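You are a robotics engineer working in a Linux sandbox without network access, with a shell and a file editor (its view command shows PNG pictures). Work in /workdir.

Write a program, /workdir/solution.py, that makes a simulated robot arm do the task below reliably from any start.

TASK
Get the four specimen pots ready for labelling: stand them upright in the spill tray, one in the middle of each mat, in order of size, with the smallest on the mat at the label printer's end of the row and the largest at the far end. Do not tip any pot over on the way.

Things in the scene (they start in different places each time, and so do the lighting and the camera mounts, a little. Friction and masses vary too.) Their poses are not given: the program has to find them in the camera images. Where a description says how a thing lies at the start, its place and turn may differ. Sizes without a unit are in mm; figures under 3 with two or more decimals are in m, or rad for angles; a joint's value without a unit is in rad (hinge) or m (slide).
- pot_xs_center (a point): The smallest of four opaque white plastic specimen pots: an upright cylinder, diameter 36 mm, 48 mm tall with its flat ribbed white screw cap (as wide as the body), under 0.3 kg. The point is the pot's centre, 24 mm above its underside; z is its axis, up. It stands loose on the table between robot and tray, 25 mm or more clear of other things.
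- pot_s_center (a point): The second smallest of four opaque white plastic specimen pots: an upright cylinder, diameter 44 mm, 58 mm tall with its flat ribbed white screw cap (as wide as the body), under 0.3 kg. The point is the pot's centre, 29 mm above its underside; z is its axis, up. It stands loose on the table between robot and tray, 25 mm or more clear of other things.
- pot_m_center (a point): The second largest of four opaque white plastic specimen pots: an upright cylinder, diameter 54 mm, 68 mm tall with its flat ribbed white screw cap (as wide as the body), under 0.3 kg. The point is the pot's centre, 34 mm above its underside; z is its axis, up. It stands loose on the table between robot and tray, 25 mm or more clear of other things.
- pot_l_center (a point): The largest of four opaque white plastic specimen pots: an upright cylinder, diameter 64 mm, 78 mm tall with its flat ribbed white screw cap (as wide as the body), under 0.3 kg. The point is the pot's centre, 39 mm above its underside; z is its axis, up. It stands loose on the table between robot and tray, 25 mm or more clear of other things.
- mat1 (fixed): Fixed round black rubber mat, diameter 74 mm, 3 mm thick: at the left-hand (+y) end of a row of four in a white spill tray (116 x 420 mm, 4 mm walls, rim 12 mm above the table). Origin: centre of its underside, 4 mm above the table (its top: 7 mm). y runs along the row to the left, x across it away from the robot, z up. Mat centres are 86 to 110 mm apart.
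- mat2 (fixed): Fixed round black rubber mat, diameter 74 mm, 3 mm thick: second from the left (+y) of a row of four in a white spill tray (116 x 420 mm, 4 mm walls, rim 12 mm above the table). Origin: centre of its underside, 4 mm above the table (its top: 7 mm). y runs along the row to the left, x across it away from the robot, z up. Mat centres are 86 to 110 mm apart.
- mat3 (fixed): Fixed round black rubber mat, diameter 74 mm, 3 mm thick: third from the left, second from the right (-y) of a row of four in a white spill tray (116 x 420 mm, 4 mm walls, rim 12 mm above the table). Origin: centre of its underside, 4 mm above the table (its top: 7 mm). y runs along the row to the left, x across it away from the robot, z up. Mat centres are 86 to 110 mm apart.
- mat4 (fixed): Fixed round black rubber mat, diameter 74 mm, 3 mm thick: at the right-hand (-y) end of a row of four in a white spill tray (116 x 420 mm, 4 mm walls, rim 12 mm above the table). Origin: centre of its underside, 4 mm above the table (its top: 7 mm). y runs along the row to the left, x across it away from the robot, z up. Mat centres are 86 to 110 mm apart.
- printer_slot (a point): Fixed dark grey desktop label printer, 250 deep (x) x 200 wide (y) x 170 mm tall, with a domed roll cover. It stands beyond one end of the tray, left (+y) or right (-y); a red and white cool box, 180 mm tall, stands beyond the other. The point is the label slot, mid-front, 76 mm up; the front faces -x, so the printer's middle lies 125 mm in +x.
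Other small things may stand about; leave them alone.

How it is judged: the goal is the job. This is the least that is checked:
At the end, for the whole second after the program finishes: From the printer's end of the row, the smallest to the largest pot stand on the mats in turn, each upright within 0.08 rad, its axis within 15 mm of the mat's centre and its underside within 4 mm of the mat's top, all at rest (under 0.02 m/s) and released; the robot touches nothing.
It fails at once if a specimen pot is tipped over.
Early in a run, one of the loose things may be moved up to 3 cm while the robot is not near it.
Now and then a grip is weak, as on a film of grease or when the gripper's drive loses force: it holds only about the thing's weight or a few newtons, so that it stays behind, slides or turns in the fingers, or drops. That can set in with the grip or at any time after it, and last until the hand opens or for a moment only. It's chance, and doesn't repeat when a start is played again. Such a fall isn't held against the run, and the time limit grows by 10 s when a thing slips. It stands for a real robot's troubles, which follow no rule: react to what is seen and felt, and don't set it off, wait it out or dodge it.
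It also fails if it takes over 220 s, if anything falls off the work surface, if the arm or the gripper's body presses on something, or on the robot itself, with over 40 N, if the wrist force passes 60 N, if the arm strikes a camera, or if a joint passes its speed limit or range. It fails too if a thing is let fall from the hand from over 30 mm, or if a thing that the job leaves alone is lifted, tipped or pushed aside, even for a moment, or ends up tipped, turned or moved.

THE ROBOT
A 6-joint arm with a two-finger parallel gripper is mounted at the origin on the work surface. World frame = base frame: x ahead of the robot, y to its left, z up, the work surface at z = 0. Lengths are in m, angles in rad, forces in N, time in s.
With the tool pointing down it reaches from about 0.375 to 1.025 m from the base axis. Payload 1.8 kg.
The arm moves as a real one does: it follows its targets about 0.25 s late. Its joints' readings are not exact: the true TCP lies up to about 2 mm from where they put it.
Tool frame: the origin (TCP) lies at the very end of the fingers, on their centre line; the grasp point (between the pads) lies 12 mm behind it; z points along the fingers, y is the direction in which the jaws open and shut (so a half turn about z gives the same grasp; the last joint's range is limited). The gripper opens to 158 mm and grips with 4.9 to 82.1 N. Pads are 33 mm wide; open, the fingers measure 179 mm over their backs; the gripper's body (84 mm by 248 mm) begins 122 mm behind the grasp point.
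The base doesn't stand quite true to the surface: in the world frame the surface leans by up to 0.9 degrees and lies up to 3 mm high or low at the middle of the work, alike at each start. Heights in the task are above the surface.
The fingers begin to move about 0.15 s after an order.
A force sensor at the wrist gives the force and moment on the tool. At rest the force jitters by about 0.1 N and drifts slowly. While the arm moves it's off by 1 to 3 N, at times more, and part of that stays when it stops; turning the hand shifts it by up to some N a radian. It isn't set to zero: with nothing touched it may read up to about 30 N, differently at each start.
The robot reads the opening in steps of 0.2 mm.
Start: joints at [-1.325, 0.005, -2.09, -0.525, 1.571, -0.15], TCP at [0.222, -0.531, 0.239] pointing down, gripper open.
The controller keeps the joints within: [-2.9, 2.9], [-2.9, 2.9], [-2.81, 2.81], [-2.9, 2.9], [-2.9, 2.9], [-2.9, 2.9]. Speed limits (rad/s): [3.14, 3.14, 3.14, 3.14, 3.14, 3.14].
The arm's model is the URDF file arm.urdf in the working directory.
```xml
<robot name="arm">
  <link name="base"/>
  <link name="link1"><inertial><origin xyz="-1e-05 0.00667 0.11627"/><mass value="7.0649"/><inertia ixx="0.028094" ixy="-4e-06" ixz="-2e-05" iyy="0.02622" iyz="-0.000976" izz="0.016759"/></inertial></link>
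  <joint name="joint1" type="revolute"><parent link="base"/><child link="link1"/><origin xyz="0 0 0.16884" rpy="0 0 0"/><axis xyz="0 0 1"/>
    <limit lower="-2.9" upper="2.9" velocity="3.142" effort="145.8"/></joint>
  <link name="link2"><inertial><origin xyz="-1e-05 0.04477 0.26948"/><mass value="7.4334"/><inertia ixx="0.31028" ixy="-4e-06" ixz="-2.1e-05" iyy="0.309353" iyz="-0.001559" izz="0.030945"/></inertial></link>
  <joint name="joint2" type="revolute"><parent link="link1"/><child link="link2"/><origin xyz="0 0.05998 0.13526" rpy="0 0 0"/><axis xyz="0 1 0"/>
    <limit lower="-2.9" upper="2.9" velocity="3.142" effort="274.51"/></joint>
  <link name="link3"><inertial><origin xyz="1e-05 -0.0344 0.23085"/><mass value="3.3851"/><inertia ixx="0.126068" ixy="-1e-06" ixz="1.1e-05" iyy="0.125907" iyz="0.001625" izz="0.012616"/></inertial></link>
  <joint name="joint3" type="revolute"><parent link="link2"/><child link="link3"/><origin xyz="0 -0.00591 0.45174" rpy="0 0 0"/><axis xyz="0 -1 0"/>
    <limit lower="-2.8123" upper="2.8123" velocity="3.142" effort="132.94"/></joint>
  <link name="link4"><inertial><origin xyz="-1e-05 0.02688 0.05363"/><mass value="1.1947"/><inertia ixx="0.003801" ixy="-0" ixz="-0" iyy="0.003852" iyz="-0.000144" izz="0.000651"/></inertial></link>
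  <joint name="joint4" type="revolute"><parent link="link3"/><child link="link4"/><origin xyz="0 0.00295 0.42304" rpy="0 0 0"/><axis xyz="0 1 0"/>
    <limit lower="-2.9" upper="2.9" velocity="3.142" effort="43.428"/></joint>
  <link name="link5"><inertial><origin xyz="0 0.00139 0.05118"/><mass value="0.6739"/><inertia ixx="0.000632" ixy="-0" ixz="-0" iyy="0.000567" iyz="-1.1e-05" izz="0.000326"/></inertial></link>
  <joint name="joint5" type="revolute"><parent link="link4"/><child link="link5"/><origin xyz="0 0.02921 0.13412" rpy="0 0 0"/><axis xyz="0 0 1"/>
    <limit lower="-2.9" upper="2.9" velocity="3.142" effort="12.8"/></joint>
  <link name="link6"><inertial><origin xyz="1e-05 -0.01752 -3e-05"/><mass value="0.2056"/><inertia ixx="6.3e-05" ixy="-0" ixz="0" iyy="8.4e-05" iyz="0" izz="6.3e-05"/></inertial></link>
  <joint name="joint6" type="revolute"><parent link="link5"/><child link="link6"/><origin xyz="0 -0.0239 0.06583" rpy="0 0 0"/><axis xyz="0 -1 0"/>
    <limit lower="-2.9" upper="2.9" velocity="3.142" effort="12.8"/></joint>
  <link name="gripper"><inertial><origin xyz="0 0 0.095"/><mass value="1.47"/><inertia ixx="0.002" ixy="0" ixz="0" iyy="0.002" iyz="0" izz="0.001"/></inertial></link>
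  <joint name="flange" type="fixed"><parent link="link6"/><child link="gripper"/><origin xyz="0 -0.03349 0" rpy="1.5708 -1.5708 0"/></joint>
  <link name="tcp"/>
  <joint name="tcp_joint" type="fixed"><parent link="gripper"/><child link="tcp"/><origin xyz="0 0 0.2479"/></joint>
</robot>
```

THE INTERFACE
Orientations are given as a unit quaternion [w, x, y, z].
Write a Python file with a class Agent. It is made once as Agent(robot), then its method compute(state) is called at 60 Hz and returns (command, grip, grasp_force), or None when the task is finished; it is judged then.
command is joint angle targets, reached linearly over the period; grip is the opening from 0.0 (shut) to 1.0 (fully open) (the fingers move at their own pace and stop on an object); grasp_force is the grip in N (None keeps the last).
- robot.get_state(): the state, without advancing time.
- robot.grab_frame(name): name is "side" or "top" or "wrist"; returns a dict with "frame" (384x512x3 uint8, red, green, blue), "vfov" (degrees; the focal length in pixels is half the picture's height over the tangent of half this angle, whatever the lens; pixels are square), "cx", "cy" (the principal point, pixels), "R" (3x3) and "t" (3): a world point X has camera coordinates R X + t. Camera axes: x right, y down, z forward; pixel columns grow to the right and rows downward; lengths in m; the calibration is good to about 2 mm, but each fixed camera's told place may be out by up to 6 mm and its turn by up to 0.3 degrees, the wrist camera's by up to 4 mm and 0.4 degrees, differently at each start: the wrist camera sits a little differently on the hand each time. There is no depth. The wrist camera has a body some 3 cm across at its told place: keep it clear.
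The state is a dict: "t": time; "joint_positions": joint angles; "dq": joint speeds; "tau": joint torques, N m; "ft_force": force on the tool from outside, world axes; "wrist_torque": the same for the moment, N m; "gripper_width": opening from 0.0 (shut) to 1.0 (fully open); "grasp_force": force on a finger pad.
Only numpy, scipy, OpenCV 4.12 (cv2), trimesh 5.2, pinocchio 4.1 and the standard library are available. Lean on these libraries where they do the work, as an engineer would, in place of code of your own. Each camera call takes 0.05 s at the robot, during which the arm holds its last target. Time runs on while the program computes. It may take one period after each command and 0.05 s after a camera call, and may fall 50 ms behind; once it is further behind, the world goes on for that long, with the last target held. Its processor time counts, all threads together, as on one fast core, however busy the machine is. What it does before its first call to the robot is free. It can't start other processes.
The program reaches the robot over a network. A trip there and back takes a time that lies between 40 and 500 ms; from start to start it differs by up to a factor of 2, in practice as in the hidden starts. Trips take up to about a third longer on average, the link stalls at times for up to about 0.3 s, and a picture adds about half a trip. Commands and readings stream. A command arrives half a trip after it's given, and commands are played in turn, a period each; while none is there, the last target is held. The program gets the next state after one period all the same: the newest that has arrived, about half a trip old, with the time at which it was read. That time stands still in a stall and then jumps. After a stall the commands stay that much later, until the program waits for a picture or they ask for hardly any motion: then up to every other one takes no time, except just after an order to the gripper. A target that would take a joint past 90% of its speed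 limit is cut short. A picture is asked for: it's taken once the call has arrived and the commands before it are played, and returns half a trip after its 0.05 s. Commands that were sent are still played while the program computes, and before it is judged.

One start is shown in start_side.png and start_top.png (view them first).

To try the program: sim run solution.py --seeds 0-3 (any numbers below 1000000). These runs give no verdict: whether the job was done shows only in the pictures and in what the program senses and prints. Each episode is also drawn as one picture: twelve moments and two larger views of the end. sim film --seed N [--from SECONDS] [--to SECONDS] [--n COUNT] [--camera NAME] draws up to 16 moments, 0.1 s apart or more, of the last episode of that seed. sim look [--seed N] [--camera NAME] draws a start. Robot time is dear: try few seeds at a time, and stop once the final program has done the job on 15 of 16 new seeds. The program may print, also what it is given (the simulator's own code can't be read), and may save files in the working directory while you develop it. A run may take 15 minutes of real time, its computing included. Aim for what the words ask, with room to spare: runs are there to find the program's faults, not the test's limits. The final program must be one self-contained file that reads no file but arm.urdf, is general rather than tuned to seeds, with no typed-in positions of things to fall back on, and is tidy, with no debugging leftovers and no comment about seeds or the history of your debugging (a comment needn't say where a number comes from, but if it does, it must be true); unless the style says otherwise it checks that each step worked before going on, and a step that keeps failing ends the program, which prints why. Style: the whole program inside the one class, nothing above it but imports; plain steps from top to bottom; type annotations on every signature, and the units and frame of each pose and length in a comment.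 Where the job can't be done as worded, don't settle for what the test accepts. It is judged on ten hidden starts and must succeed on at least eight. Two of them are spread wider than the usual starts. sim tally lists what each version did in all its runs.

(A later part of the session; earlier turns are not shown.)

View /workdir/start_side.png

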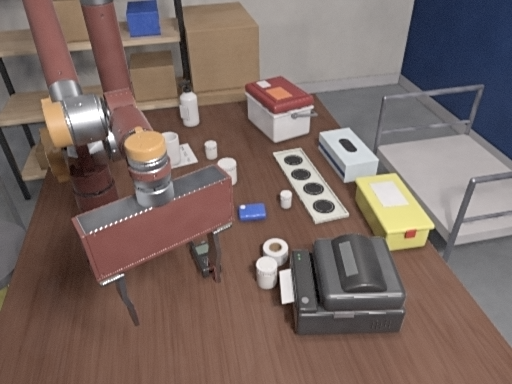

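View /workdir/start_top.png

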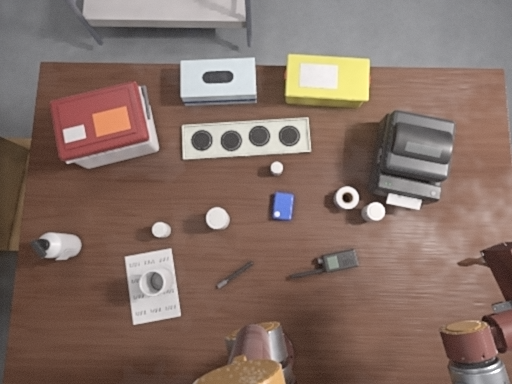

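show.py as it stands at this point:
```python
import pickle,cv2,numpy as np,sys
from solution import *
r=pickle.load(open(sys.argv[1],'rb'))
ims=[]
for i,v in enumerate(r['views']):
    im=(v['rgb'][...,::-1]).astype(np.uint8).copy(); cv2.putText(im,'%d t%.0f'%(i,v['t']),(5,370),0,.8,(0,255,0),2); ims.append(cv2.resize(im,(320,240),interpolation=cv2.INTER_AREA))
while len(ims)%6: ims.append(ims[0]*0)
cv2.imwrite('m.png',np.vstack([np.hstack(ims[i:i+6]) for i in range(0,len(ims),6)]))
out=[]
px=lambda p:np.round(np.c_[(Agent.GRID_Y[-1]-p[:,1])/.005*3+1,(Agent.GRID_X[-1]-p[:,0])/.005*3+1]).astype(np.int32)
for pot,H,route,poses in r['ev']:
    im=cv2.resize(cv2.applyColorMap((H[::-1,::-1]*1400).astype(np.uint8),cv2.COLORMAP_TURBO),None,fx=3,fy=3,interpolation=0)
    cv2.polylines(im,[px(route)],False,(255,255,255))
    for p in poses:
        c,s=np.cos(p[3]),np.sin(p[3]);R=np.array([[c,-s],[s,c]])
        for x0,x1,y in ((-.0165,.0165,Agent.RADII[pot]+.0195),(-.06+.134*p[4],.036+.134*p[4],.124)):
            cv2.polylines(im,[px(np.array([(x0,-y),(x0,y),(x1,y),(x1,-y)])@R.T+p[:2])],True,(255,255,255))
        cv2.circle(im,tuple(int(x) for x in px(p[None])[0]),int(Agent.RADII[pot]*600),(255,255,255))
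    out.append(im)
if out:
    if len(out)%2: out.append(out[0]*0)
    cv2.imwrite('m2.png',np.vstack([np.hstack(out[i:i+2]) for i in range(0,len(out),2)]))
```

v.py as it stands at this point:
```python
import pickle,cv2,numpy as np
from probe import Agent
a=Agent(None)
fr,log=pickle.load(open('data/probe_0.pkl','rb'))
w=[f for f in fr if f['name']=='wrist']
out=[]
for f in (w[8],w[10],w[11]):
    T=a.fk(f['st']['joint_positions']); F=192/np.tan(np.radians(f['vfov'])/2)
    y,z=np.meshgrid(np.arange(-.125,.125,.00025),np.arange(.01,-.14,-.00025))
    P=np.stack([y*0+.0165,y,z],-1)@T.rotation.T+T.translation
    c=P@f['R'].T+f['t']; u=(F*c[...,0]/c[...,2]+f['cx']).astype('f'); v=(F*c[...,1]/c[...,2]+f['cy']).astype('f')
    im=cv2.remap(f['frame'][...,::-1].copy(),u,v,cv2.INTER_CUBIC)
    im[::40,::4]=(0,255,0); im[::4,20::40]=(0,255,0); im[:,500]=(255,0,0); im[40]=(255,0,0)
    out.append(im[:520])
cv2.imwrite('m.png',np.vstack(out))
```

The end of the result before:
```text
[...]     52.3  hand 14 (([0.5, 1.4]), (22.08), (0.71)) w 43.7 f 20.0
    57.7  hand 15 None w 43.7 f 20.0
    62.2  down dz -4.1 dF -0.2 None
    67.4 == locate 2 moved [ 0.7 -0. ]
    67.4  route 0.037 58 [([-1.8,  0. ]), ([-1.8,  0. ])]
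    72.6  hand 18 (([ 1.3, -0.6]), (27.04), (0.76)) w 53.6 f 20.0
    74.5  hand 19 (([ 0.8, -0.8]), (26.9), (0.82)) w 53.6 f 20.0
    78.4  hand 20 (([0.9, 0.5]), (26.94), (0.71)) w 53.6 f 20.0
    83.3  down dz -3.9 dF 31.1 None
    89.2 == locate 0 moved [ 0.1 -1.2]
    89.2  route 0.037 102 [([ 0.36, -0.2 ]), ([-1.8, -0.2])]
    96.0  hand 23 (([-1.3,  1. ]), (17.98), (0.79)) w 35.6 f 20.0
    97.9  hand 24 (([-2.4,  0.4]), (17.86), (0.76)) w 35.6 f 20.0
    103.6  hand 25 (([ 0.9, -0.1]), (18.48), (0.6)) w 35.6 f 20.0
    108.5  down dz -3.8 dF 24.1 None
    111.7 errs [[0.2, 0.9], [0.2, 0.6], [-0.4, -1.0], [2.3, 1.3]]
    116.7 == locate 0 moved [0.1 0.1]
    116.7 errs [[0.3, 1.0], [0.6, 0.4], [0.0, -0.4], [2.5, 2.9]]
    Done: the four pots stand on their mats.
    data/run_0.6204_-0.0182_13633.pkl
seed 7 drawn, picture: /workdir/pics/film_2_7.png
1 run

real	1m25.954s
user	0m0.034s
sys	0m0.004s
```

```bash
cd /workdir; python3 show.py data/run_0.6204*
```

View /workdir/m.png

View /workdir/m2.png

View /workdir/pics/film_2_7.png

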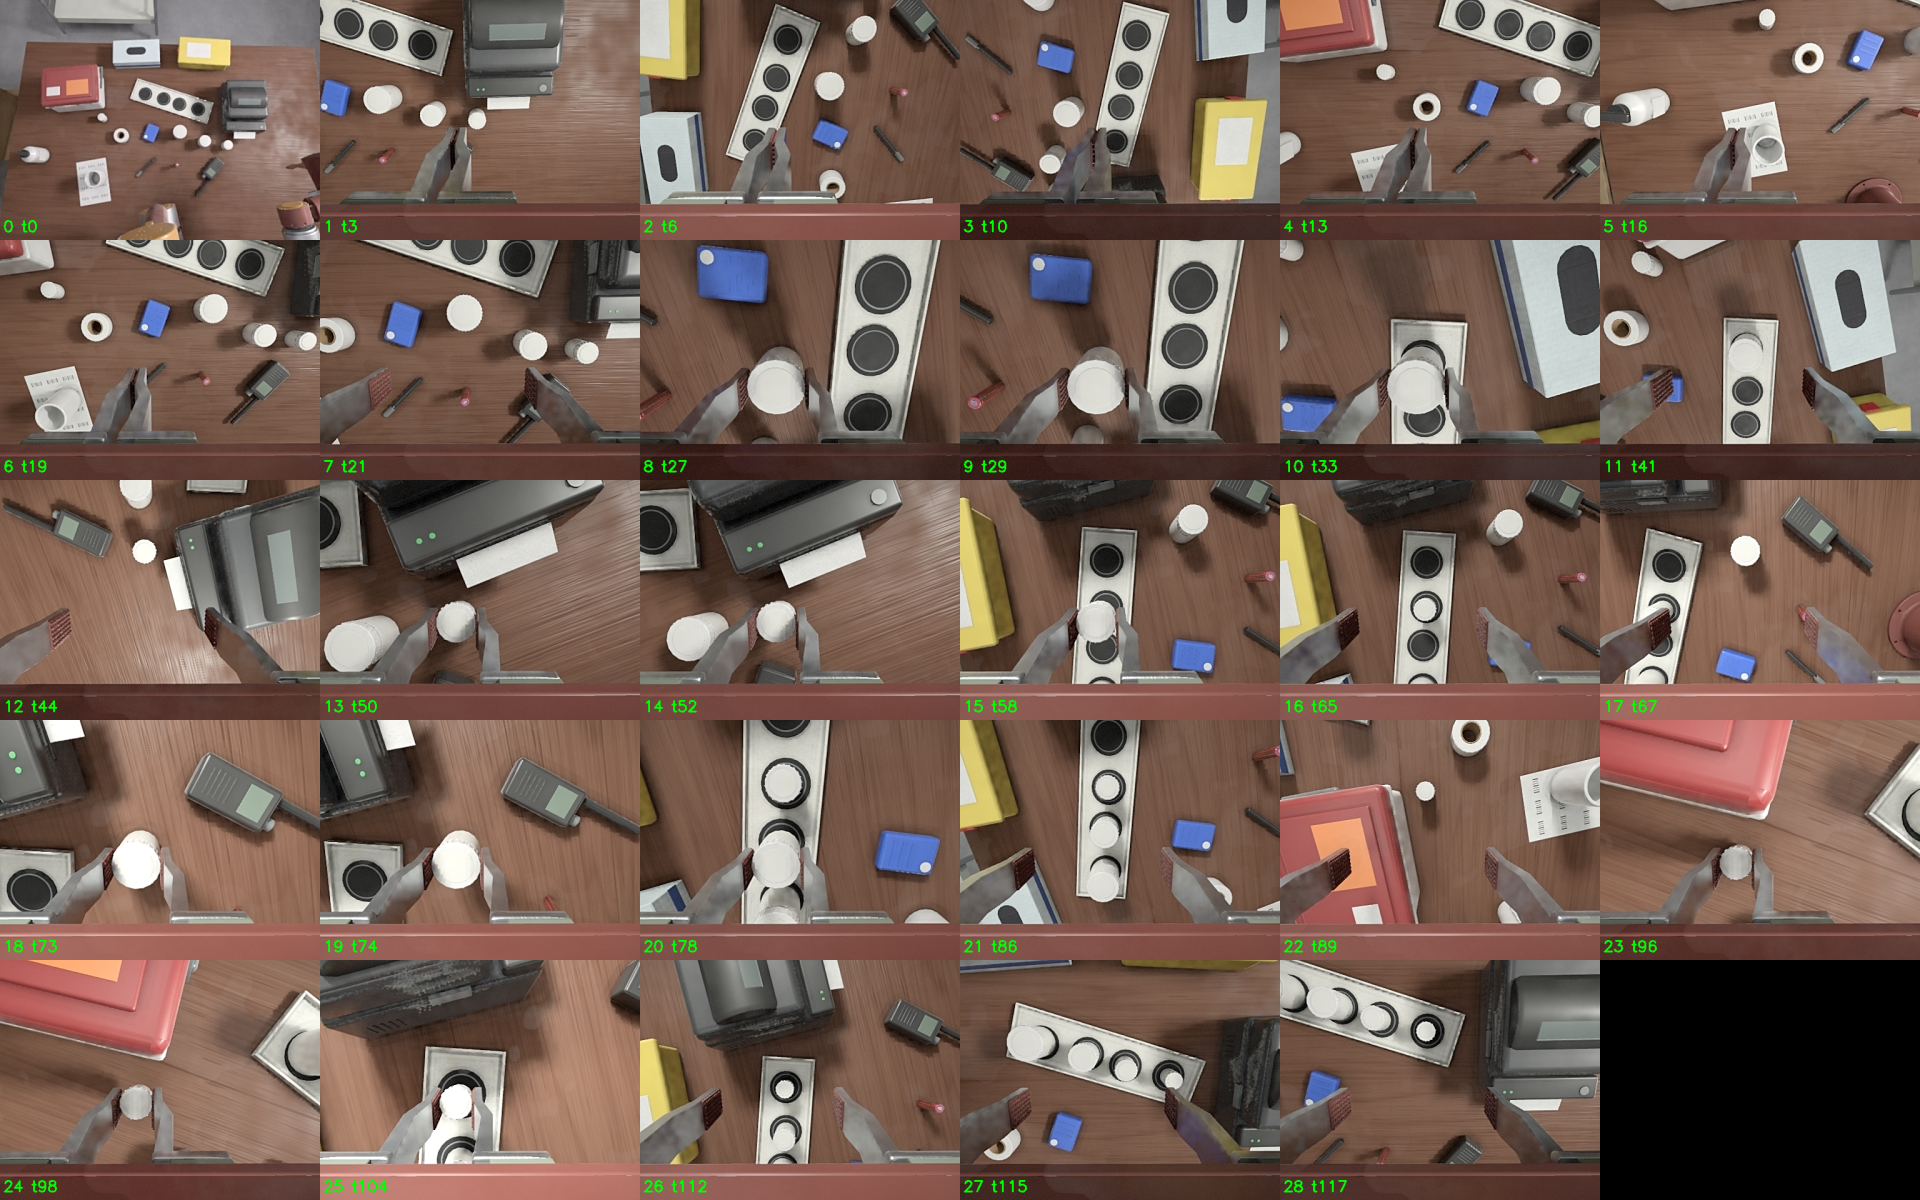

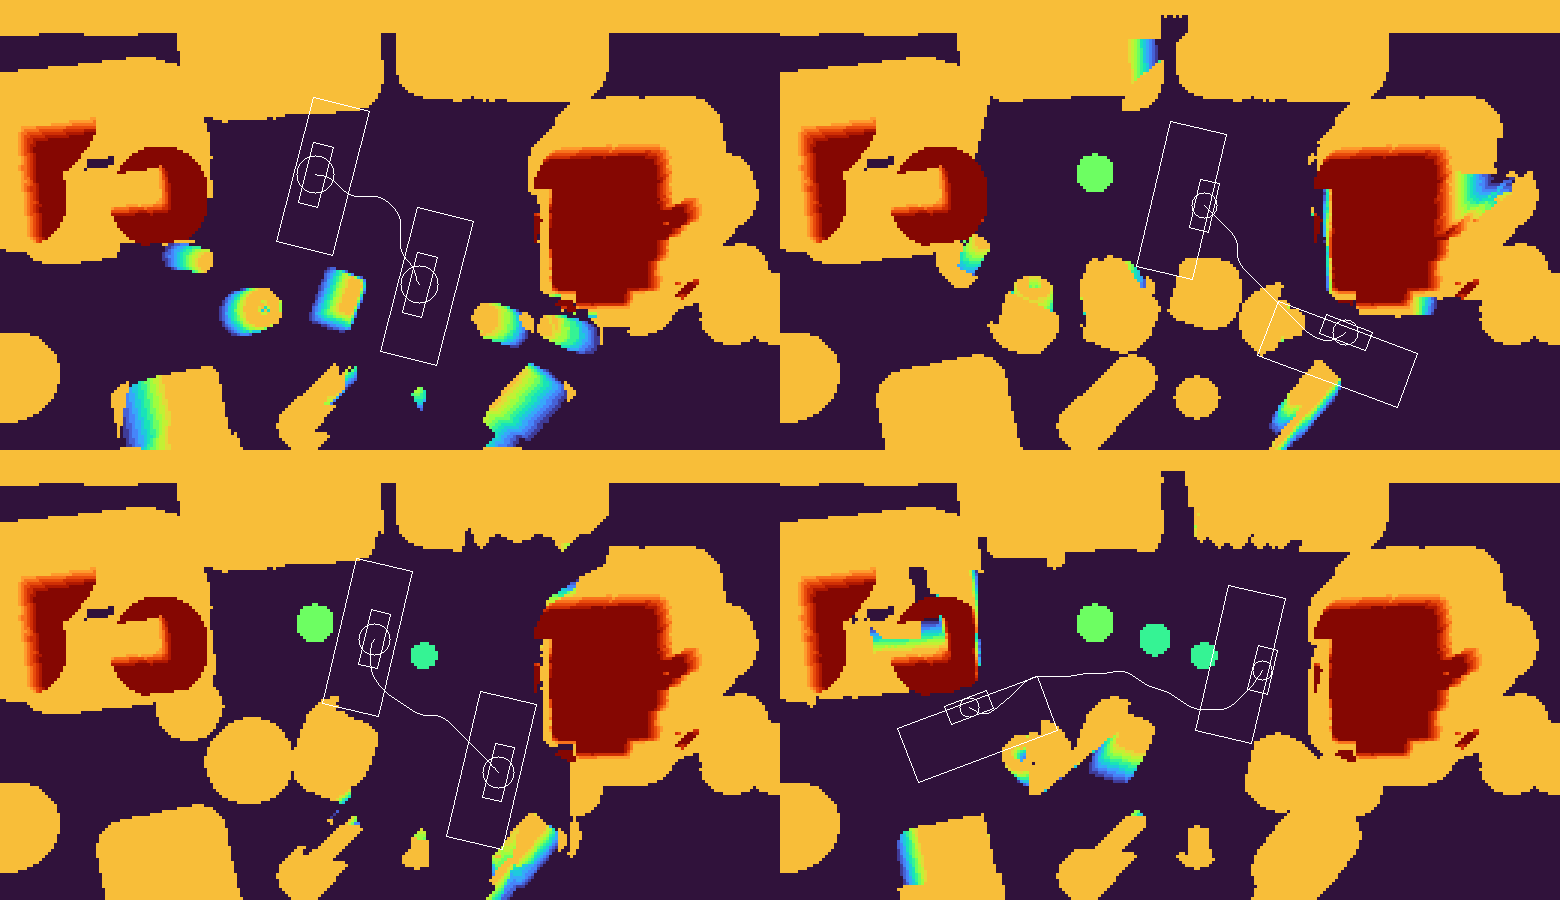

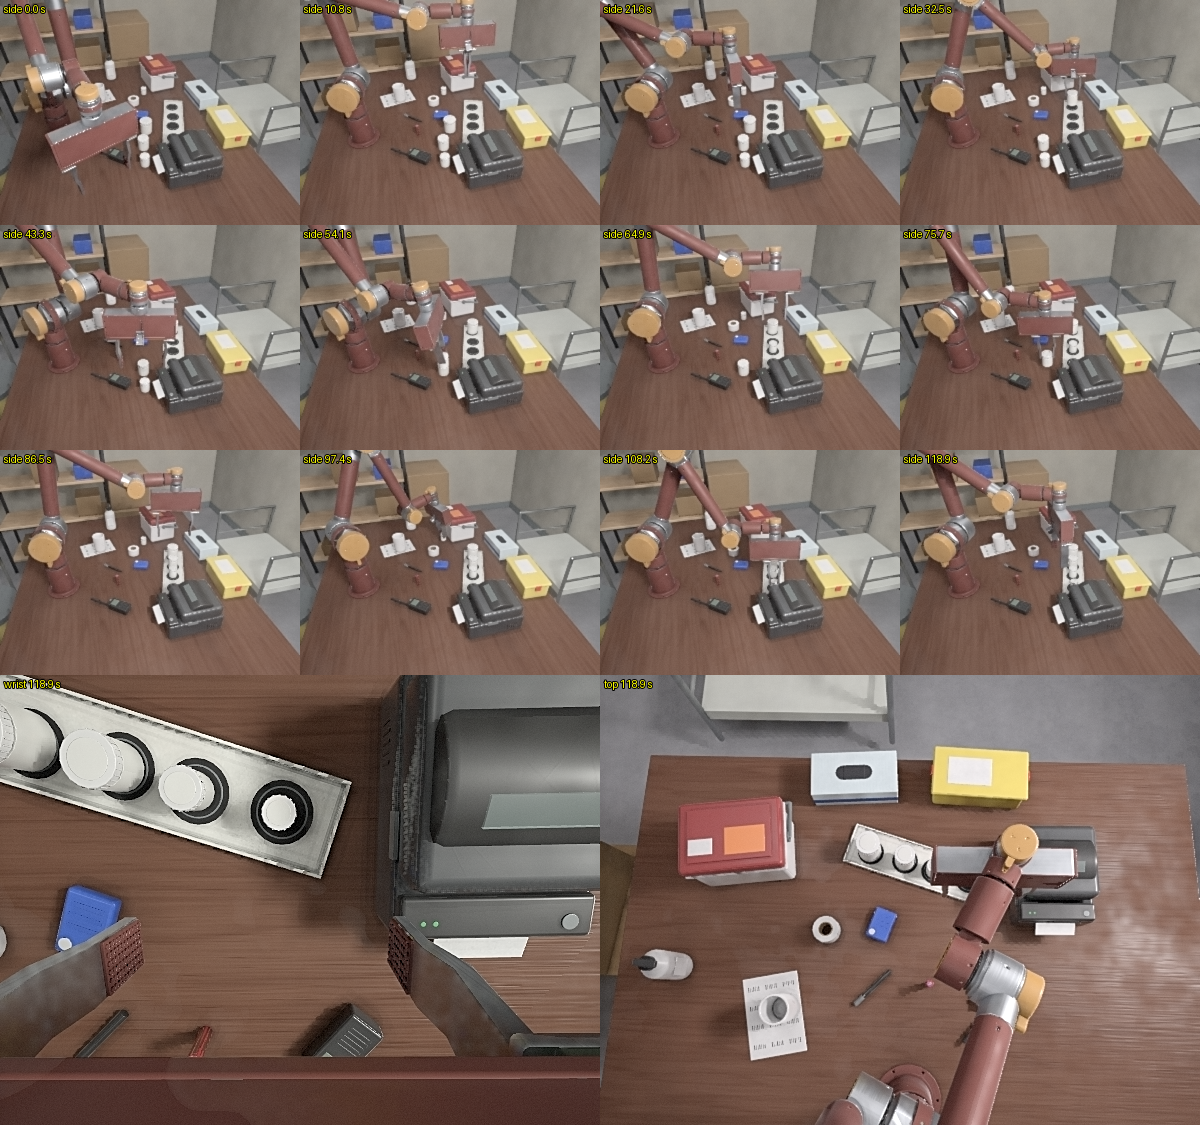

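```bash
cd /workdir; cat > v.py <<'E'
import pickle,cv2,numpy as np,glob
r=pickle.load(open(glob.glob('data/run_0.6204*')[0],'rb'))
L=np.array(r['log']); np.set_printoptions(suppress=True,linewidth=200,precision=2)
for a,b in ((29,38),(80,85)):
  for l in L[(L[:,0]>a)&(L[:,0]<b)][::9]: print('%.2f cmd %.1f meas %.1f'%(l[0],l[3]*1e3,l[8]*1e3),l[11:14],l[14:17],'%.1f %.1f'%(l[17]*1e3,l[18]))
  print()
z=lambda i,x=150,y=150,s=140:cv2.resize(r['views'][i]['rgb'][y:y+s,x:x+s,::-1],(400,400),interpolation=cv2.INTER_CUBIC)
cv2.imwrite('m.png',np.vstack([np.hstack([z(i) for i in (10,13,15,20)]),np.hstack([z(23),z(25),z(11,160,110),z(27,50,100)])]))
for i in (0,4,12,22):
    im=r['views'][i]['rgb'].astype('f'); im=cv2.GaussianBlur(im,(0,0),.8); R,G,B=cv2.split(im); a=(R-G)/(R+10); w=(G-B)/(R+10); m=(a>.08)&(a<.3)
    print(np.percentile(a[m],[1,10,50,90,99]),np.percentile(w[m],[1,10,50,90,99]),np.percentile(a[a>.33],[1,10,50,90]))
E
python3 v.py
```

View /workdir/m.png

```text
29.15 cmd 93.0 meas 92.8 [  3.6  -14.44  -1.42] [-0.24 -0.08  0.05] 63.6 20.0
29.30 cmd 93.0 meas 92.9 [  3.5  -14.29  -1.21] [-0.23 -0.07  0.04] 63.6 20.0
29.45 cmd 93.0 meas 93.0 [  3.65 -14.39  -1.24] [-0.23 -0.06  0.06] 63.6 20.0
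29.60 cmd 93.0 meas 93.0 [  3.5  -14.43  -1.09] [-0.24 -0.07  0.05] 63.6 20.0
29.75 cmd 93.0 meas 93.0 [  3.31 -14.35  -1.45] [-0.23 -0.05  0.03] 63.6 20.0
29.90 cmd 93.0 meas 94.5 [  3.22 -15.33  -1.63] [-0.33 -0.02  0.04] 63.6 20.0
30.05 cmd 93.0 meas 95.3 [  3.23 -14.67  -0.6 ] [-0.3   0.    0.04] 63.6 20.0
30.20 cmd 93.0 meas 94.0 [  3.06 -15.04  -0.84] [-0.28 -0.    0.04] 63.6 20.0
30.35 cmd 93.0 meas 93.3 [  3.09 -15.49  -1.22] [-0.29 -0.03  0.05] 63.6 20.0
30.50 cmd 93.0 meas 92.8 [  3.13 -14.3   -0.75] [-0.17  0.01  0.06] 63.6 20.0
30.65 cmd 93.0 meas 92.8 [  3.57 -13.79  -0.88] [-0.19 -0.02  0.04] 63.6 20.0
30.80 cmd 93.0 meas 92.5 [  3.45 -15.66  -0.96] [-0.3  -0.05  0.05] 63.6 20.0
30.95 cmd 93.0 meas 92.2 [  3.82 -15.98  -1.27] [-0.34 -0.11  0.05] 63.6 20.0
31.10 cmd 93.0 meas 91.8 [  4.97 -16.    -1.94] [-0.34 -0.21  0.05] 63.6 20.0
31.25 cmd 93.0 meas 91.9 [  3.33 -15.2   -1.04] [-0.27 -0.1   0.05] 63.6 20.0
31.40 cmd 93.0 meas 92.3 [  2.65 -14.08  -0.21] [-0.18  0.02  0.05] 63.6 20.0
31.55 cmd 93.0 meas 92.9 [  3.32 -13.96  -1.24] [-0.2  -0.05  0.05] 63.6 20.0
31.70 cmd 93.0 meas 92.9 [  3.38 -14.99  -0.36] [-0.23 -0.1   0.04] 63.6 20.0
31.85 cmd 93.0 meas 92.7 [  3.55 -14.58  -1.24] [-0.22 -0.11  0.05] 63.6 20.0
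32.00 cmd 93.0 meas 92.7 [  3.26 -14.31  -1.15] [-0.19 -0.07  0.05] 63.6 20.0
32.87 cmd 89.2 meas 93.0 [  3.36 -14.49  -1.  ] [-0.25 -0.06  0.05] 63.6 20.0
33.02 cmd 80.0 meas 93.0 [  3.29 -14.71  -0.87] [-0.24 -0.06  0.04] 63.6 20.0
33.17 cmd 75.3 meas 93.0 [  3.39 -14.56  -0.98] [-0.25 -0.05  0.06] 63.6 20.0
33.32 cmd 72.9 meas 93.0 [  3.34 -14.8   -0.74] [-0.24 -0.05  0.05] 63.6 20.0
33.47 cmd 68.2 meas 90.8 [  3.69 -14.88  -0.36] [-0.26 -0.08  0.04] 63.6 20.0
33.62 cmd 66.3 meas 84.4 [  3.42 -14.94  -0.77] [-0.25 -0.08  0.06] 63.6 20.0
33.77 cmd 66.3 meas 78.7 [  3.26 -14.84  -1.58] [-0.24 -0.03  0.05] 63.6 20.0
33.92 cmd 66.2 meas 76.6 [  3.88 -14.84  -0.51] [-0.24 -0.12  0.04] 63.6 20.0
34.07 cmd 65.6 meas 71.6 [  3.1  -14.57  -1.03] [-0.23 -0.04  0.05] 63.6 20.0
34.22 cmd 65.0 meas 67.7 [  3.05 -14.73  -0.92] [-0.23 -0.04  0.05] 63.6 20.0
34.37 cmd 64.4 meas 66.9 [  3.28 -14.9   -1.1 ] [-0.25 -0.05  0.06] 63.6 20.0
34.52 cmd 63.8 meas 66.6 [  3.43 -14.85  -0.93] [-0.24 -0.06  0.06] 63.6 20.0
34.67 cmd 63.2 meas 66.1 [  3.22 -14.87  -0.87] [-0.25 -0.06  0.05] 63.6 20.0
34.82 cmd 62.6 meas 65.4 [  3.07 -14.74  -0.88] [-0.25 -0.05  0.04] 63.6 20.0
34.97 cmd 62.0 meas 64.8 [  3.08 -14.96  -1.  ] [-0.25 -0.05  0.05] 63.6 20.0
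35.12 cmd 61.4 meas 64.2 [  3.4  -15.16  -1.09] [-0.25 -0.06  0.05] 63.6 20.0
35.27 cmd 60.8 meas 63.6 [  3.15 -15.17  -1.29] [-0.25 -0.07  0.06] 63.6 20.0
35.42 cmd 60.2 meas 63.0 [  2.58 -15.18   1.21] [-0.25  0.27  0.06] 63.6 20.0
35.57 cmd 59.9 meas 63.0 [ -0.36 -15.63   5.68] [-0.32  1.34  0.09] 63.6 20.0
35.72 cmd 59.9 meas 63.0 [ -3.34 -16.05  10.66] [-0.38  2.35  0.12] 63.6 20.0
35.87 cmd 59.9 meas 63.0 [ -4.65 -16.12  13.71] [-0.4   2.9   0.14] 63.6 20.0
36.02 cmd 59.9 meas 62.9 [ -8.8  -16.58  19.55] [-0.5   4.25  0.11] 63.6 20.0
36.17 cmd 59.9 meas 62.9 [-11.19 -16.94  23.12] [-0.56  5.03  0.11] 63.6 20.0
36.32 cmd 59.9 meas 62.9 [-11.95 -17.09  24.22] [-0.55  5.26  0.11] 63.6 20.0
36.47 cmd 59.9 meas 62.9 [ -6.59 -16.19  18.45] [-0.36  3.63  0.14] 63.6 20.0
36.62 cmd 59.9 meas 62.9 [ -7.72 -16.5   20.22] [-0.38  4.01  0.14] 63.6 20.0
36.77 cmd 59.9 meas 62.9 [ -7.6  -16.37  20.36] [-0.4   3.98  0.13] 63.6 20.0
36.92 cmd 59.9 meas 62.9 [ -7.7  -16.36  20.19] [-0.42  3.98  0.12] 63.6 20.0
37.07 cmd 59.9 meas 62.9 [ -7.68 -16.42  20.19] [-0.42  3.98  0.13] 63.6 20.0
37.22 cmd 59.9 meas 62.9 [ -7.58 -16.34  20.15] [-0.43  3.97  0.13] 63.6 20.0
37.37 cmd 59.9 meas 62.9 [ -7.47 -16.32  20.15] [-0.43  3.97  0.11] 63.6 20.0
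37.52 cmd 59.9 meas 62.9 [ -7.53 -16.37  20.18] [-0.42  3.96  0.13] 63.6 20.0
37.67 cmd 59.9 meas 62.9 [ -7.51 -16.38  20.04] [-0.42  3.97  0.13] 63.6 20.0
37.82 cmd 59.9 meas 62.9 [ -7.44 -16.37  20.18] [-0.42  3.98  0.13] 63.6 20.0
37.97 cmd 59.9 meas 62.9 [ -7.57 -16.34  20.09] [-0.42  3.97  0.13] 63.6 20.0

80.01 cmd 55.0 meas 57.4 [  4.98 -14.64   0.27] [-0.31 -0.11 -0.03] 53.6 20.0
80.16 cmd 54.4 meas 57.1 [  4.63 -14.67   0.61] [-0.31 -0.11 -0.03] 53.6 20.0
80.31 cmd 53.8 meas 56.7 [  4.91 -14.72   0.57] [-0.32 -0.11 -0.03] 53.6 20.0
80.46 cmd 53.2 meas 56.1 [  4.6  -14.89   0.68] [-0.32 -0.1  -0.05] 53.6 20.0
80.61 cmd 52.6 meas 55.4 [  4.78 -15.4    0.34] [-0.32 -0.1  -0.03] 53.6 20.0
80.76 cmd 52.0 meas 54.8 [  4.6  -15.05   0.57] [-0.31 -0.1  -0.02] 53.6 20.0
80.91 cmd 51.4 meas 54.2 [  4.34 -14.8    0.37] [-0.31 -0.09 -0.03] 53.6 20.0
81.06 cmd 50.8 meas 53.6 [  4.46 -14.91   0.32] [-0.29 -0.1  -0.02] 53.6 20.0
81.21 cmd 50.2 meas 53.0 [  4.49 -14.84   0.48] [-0.32 -0.1  -0.04] 53.6 20.0
81.36 cmd 49.8 meas 52.9 [  1.41 -14.79   6.22] [-0.24  1.06 -0.03] 53.6 20.0
81.51 cmd 49.8 meas 52.8 [ -3.2  -14.47  13.22] [-0.12  2.54 -0.05] 53.6 20.0
81.66 cmd 49.8 meas 52.8 [ -7.15 -14.23  19.04] [-0.03  3.78 -0.07] 53.6 20.0
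81.81 cmd 49.8 meas 52.7 [-11.01 -13.97  24.98] [ 0.06  5.   -0.08] 53.6 20.0
81.96 cmd 49.8 meas 52.7 [-13.92 -13.79  29.68] [ 0.12  5.96 -0.09] 53.6 20.0
82.11 cmd 49.8 meas 52.7 [-14.97 -13.63  30.96] [ 0.15  6.25 -0.1 ] 53.6 20.0
82.26 cmd 49.8 meas 52.7 [-15.24 -13.99  31.34] [ 0.16  6.33 -0.09] 53.6 20.0
82.41 cmd 49.8 meas 52.7 [-15.14 -13.77  31.27] [ 0.15  6.34 -0.08] 53.6 20.0
82.56 cmd 49.8 meas 52.7 [-15.17 -13.71  31.33] [ 0.15  6.35 -0.09] 53.6 20.0
82.71 cmd 49.8 meas 52.7 [-15.27 -13.87  31.48] [ 0.15  6.36 -0.09] 53.6 20.0
82.86 cmd 49.8 meas 52.7 [-15.2  -14.    31.43] [ 0.16  6.34 -0.09] 53.6 20.0
83.01 cmd 49.8 meas 52.7 [-15.16 -13.81  31.39] [ 0.15  6.35 -0.1 ] 53.6 20.0
83.16 cmd 49.8 meas 52.7 [-15.34 -13.85  31.34] [ 0.15  6.35 -0.08] 53.6 20.0
83.31 cmd 49.8 meas 52.7 [-15.2  -13.89  31.36] [ 0.16  6.35 -0.1 ] 53.6 20.0
83.46 cmd 49.8 meas 52.7 [-15.19 -13.82  31.34] [ 0.16  6.34 -0.1 ] 53.6 20.0
83.61 cmd 49.8 meas 52.7 [-15.24 -13.81  31.6 ] [ 0.16  6.35 -0.09] 53.6 20.0
83.76 cmd 49.8 meas 52.7 [-15.21 -14.04  31.37] [ 0.15  6.34 -0.09] 53.6 20.0
83.91 cmd 49.8 meas 52.7 [-15.16 -13.81  31.3 ] [ 0.14  6.35 -0.1 ] 53.6 20.0
84.06 cmd 50.2 meas 49.5 [  3.89 -14.71   0.84] [-0.3  -0.06 -0.03] 70.3 0.0
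84.21 cmd 59.5 meas 49.4 [  4.34 -15.45   0.8 ] [-0.38 -0.11 -0.04] 71.9 0.0
84.36 cmd 80.2 meas 49.8 [  3.86 -15.6    1.54] [-0.38 -0.09 -0.04] 71.9 0.0
84.51 cmd 109.3 meas 49.9 [  4.57 -14.75   1.72] [-0.32 -0.13 -0.04] 71.9 0.0
84.66 cmd 142.3 meas 49.7 [  4.09 -14.33   1.67] [-0.28 -0.08 -0.04] 71.9 0.0
84.81 cmd 174.2 meas 50.2 [  3.72 -14.8   -0.64] [-0.32 -0.04 -0.02] 71.9 0.0
84.96 cmd 200.1 meas 64.5 [  3.92 -15.56   0.1 ] [-0.3  -0.1  -0.02] 71.9 0.0

[0.09 0.16 0.24 0.27 0.29] [0.01 0.06 0.1  0.12 0.36] [0.33 0.36 0.41 0.45]
[0.09 0.19 0.23 0.26 0.29] [0.03 0.09 0.12 0.14 0.15] [0.33 0.33 0.35 0.46]
[0.08 0.14 0.23 0.26 0.29] [0.04 0.07 0.12 0.13 0.15] [0.33 0.33 0.36 0.39]
[0.09 0.19 0.23 0.26 0.3 ] [0.02 0.05 0.12 0.14 0.17] [0.33 0.34 0.37 0.45]
```

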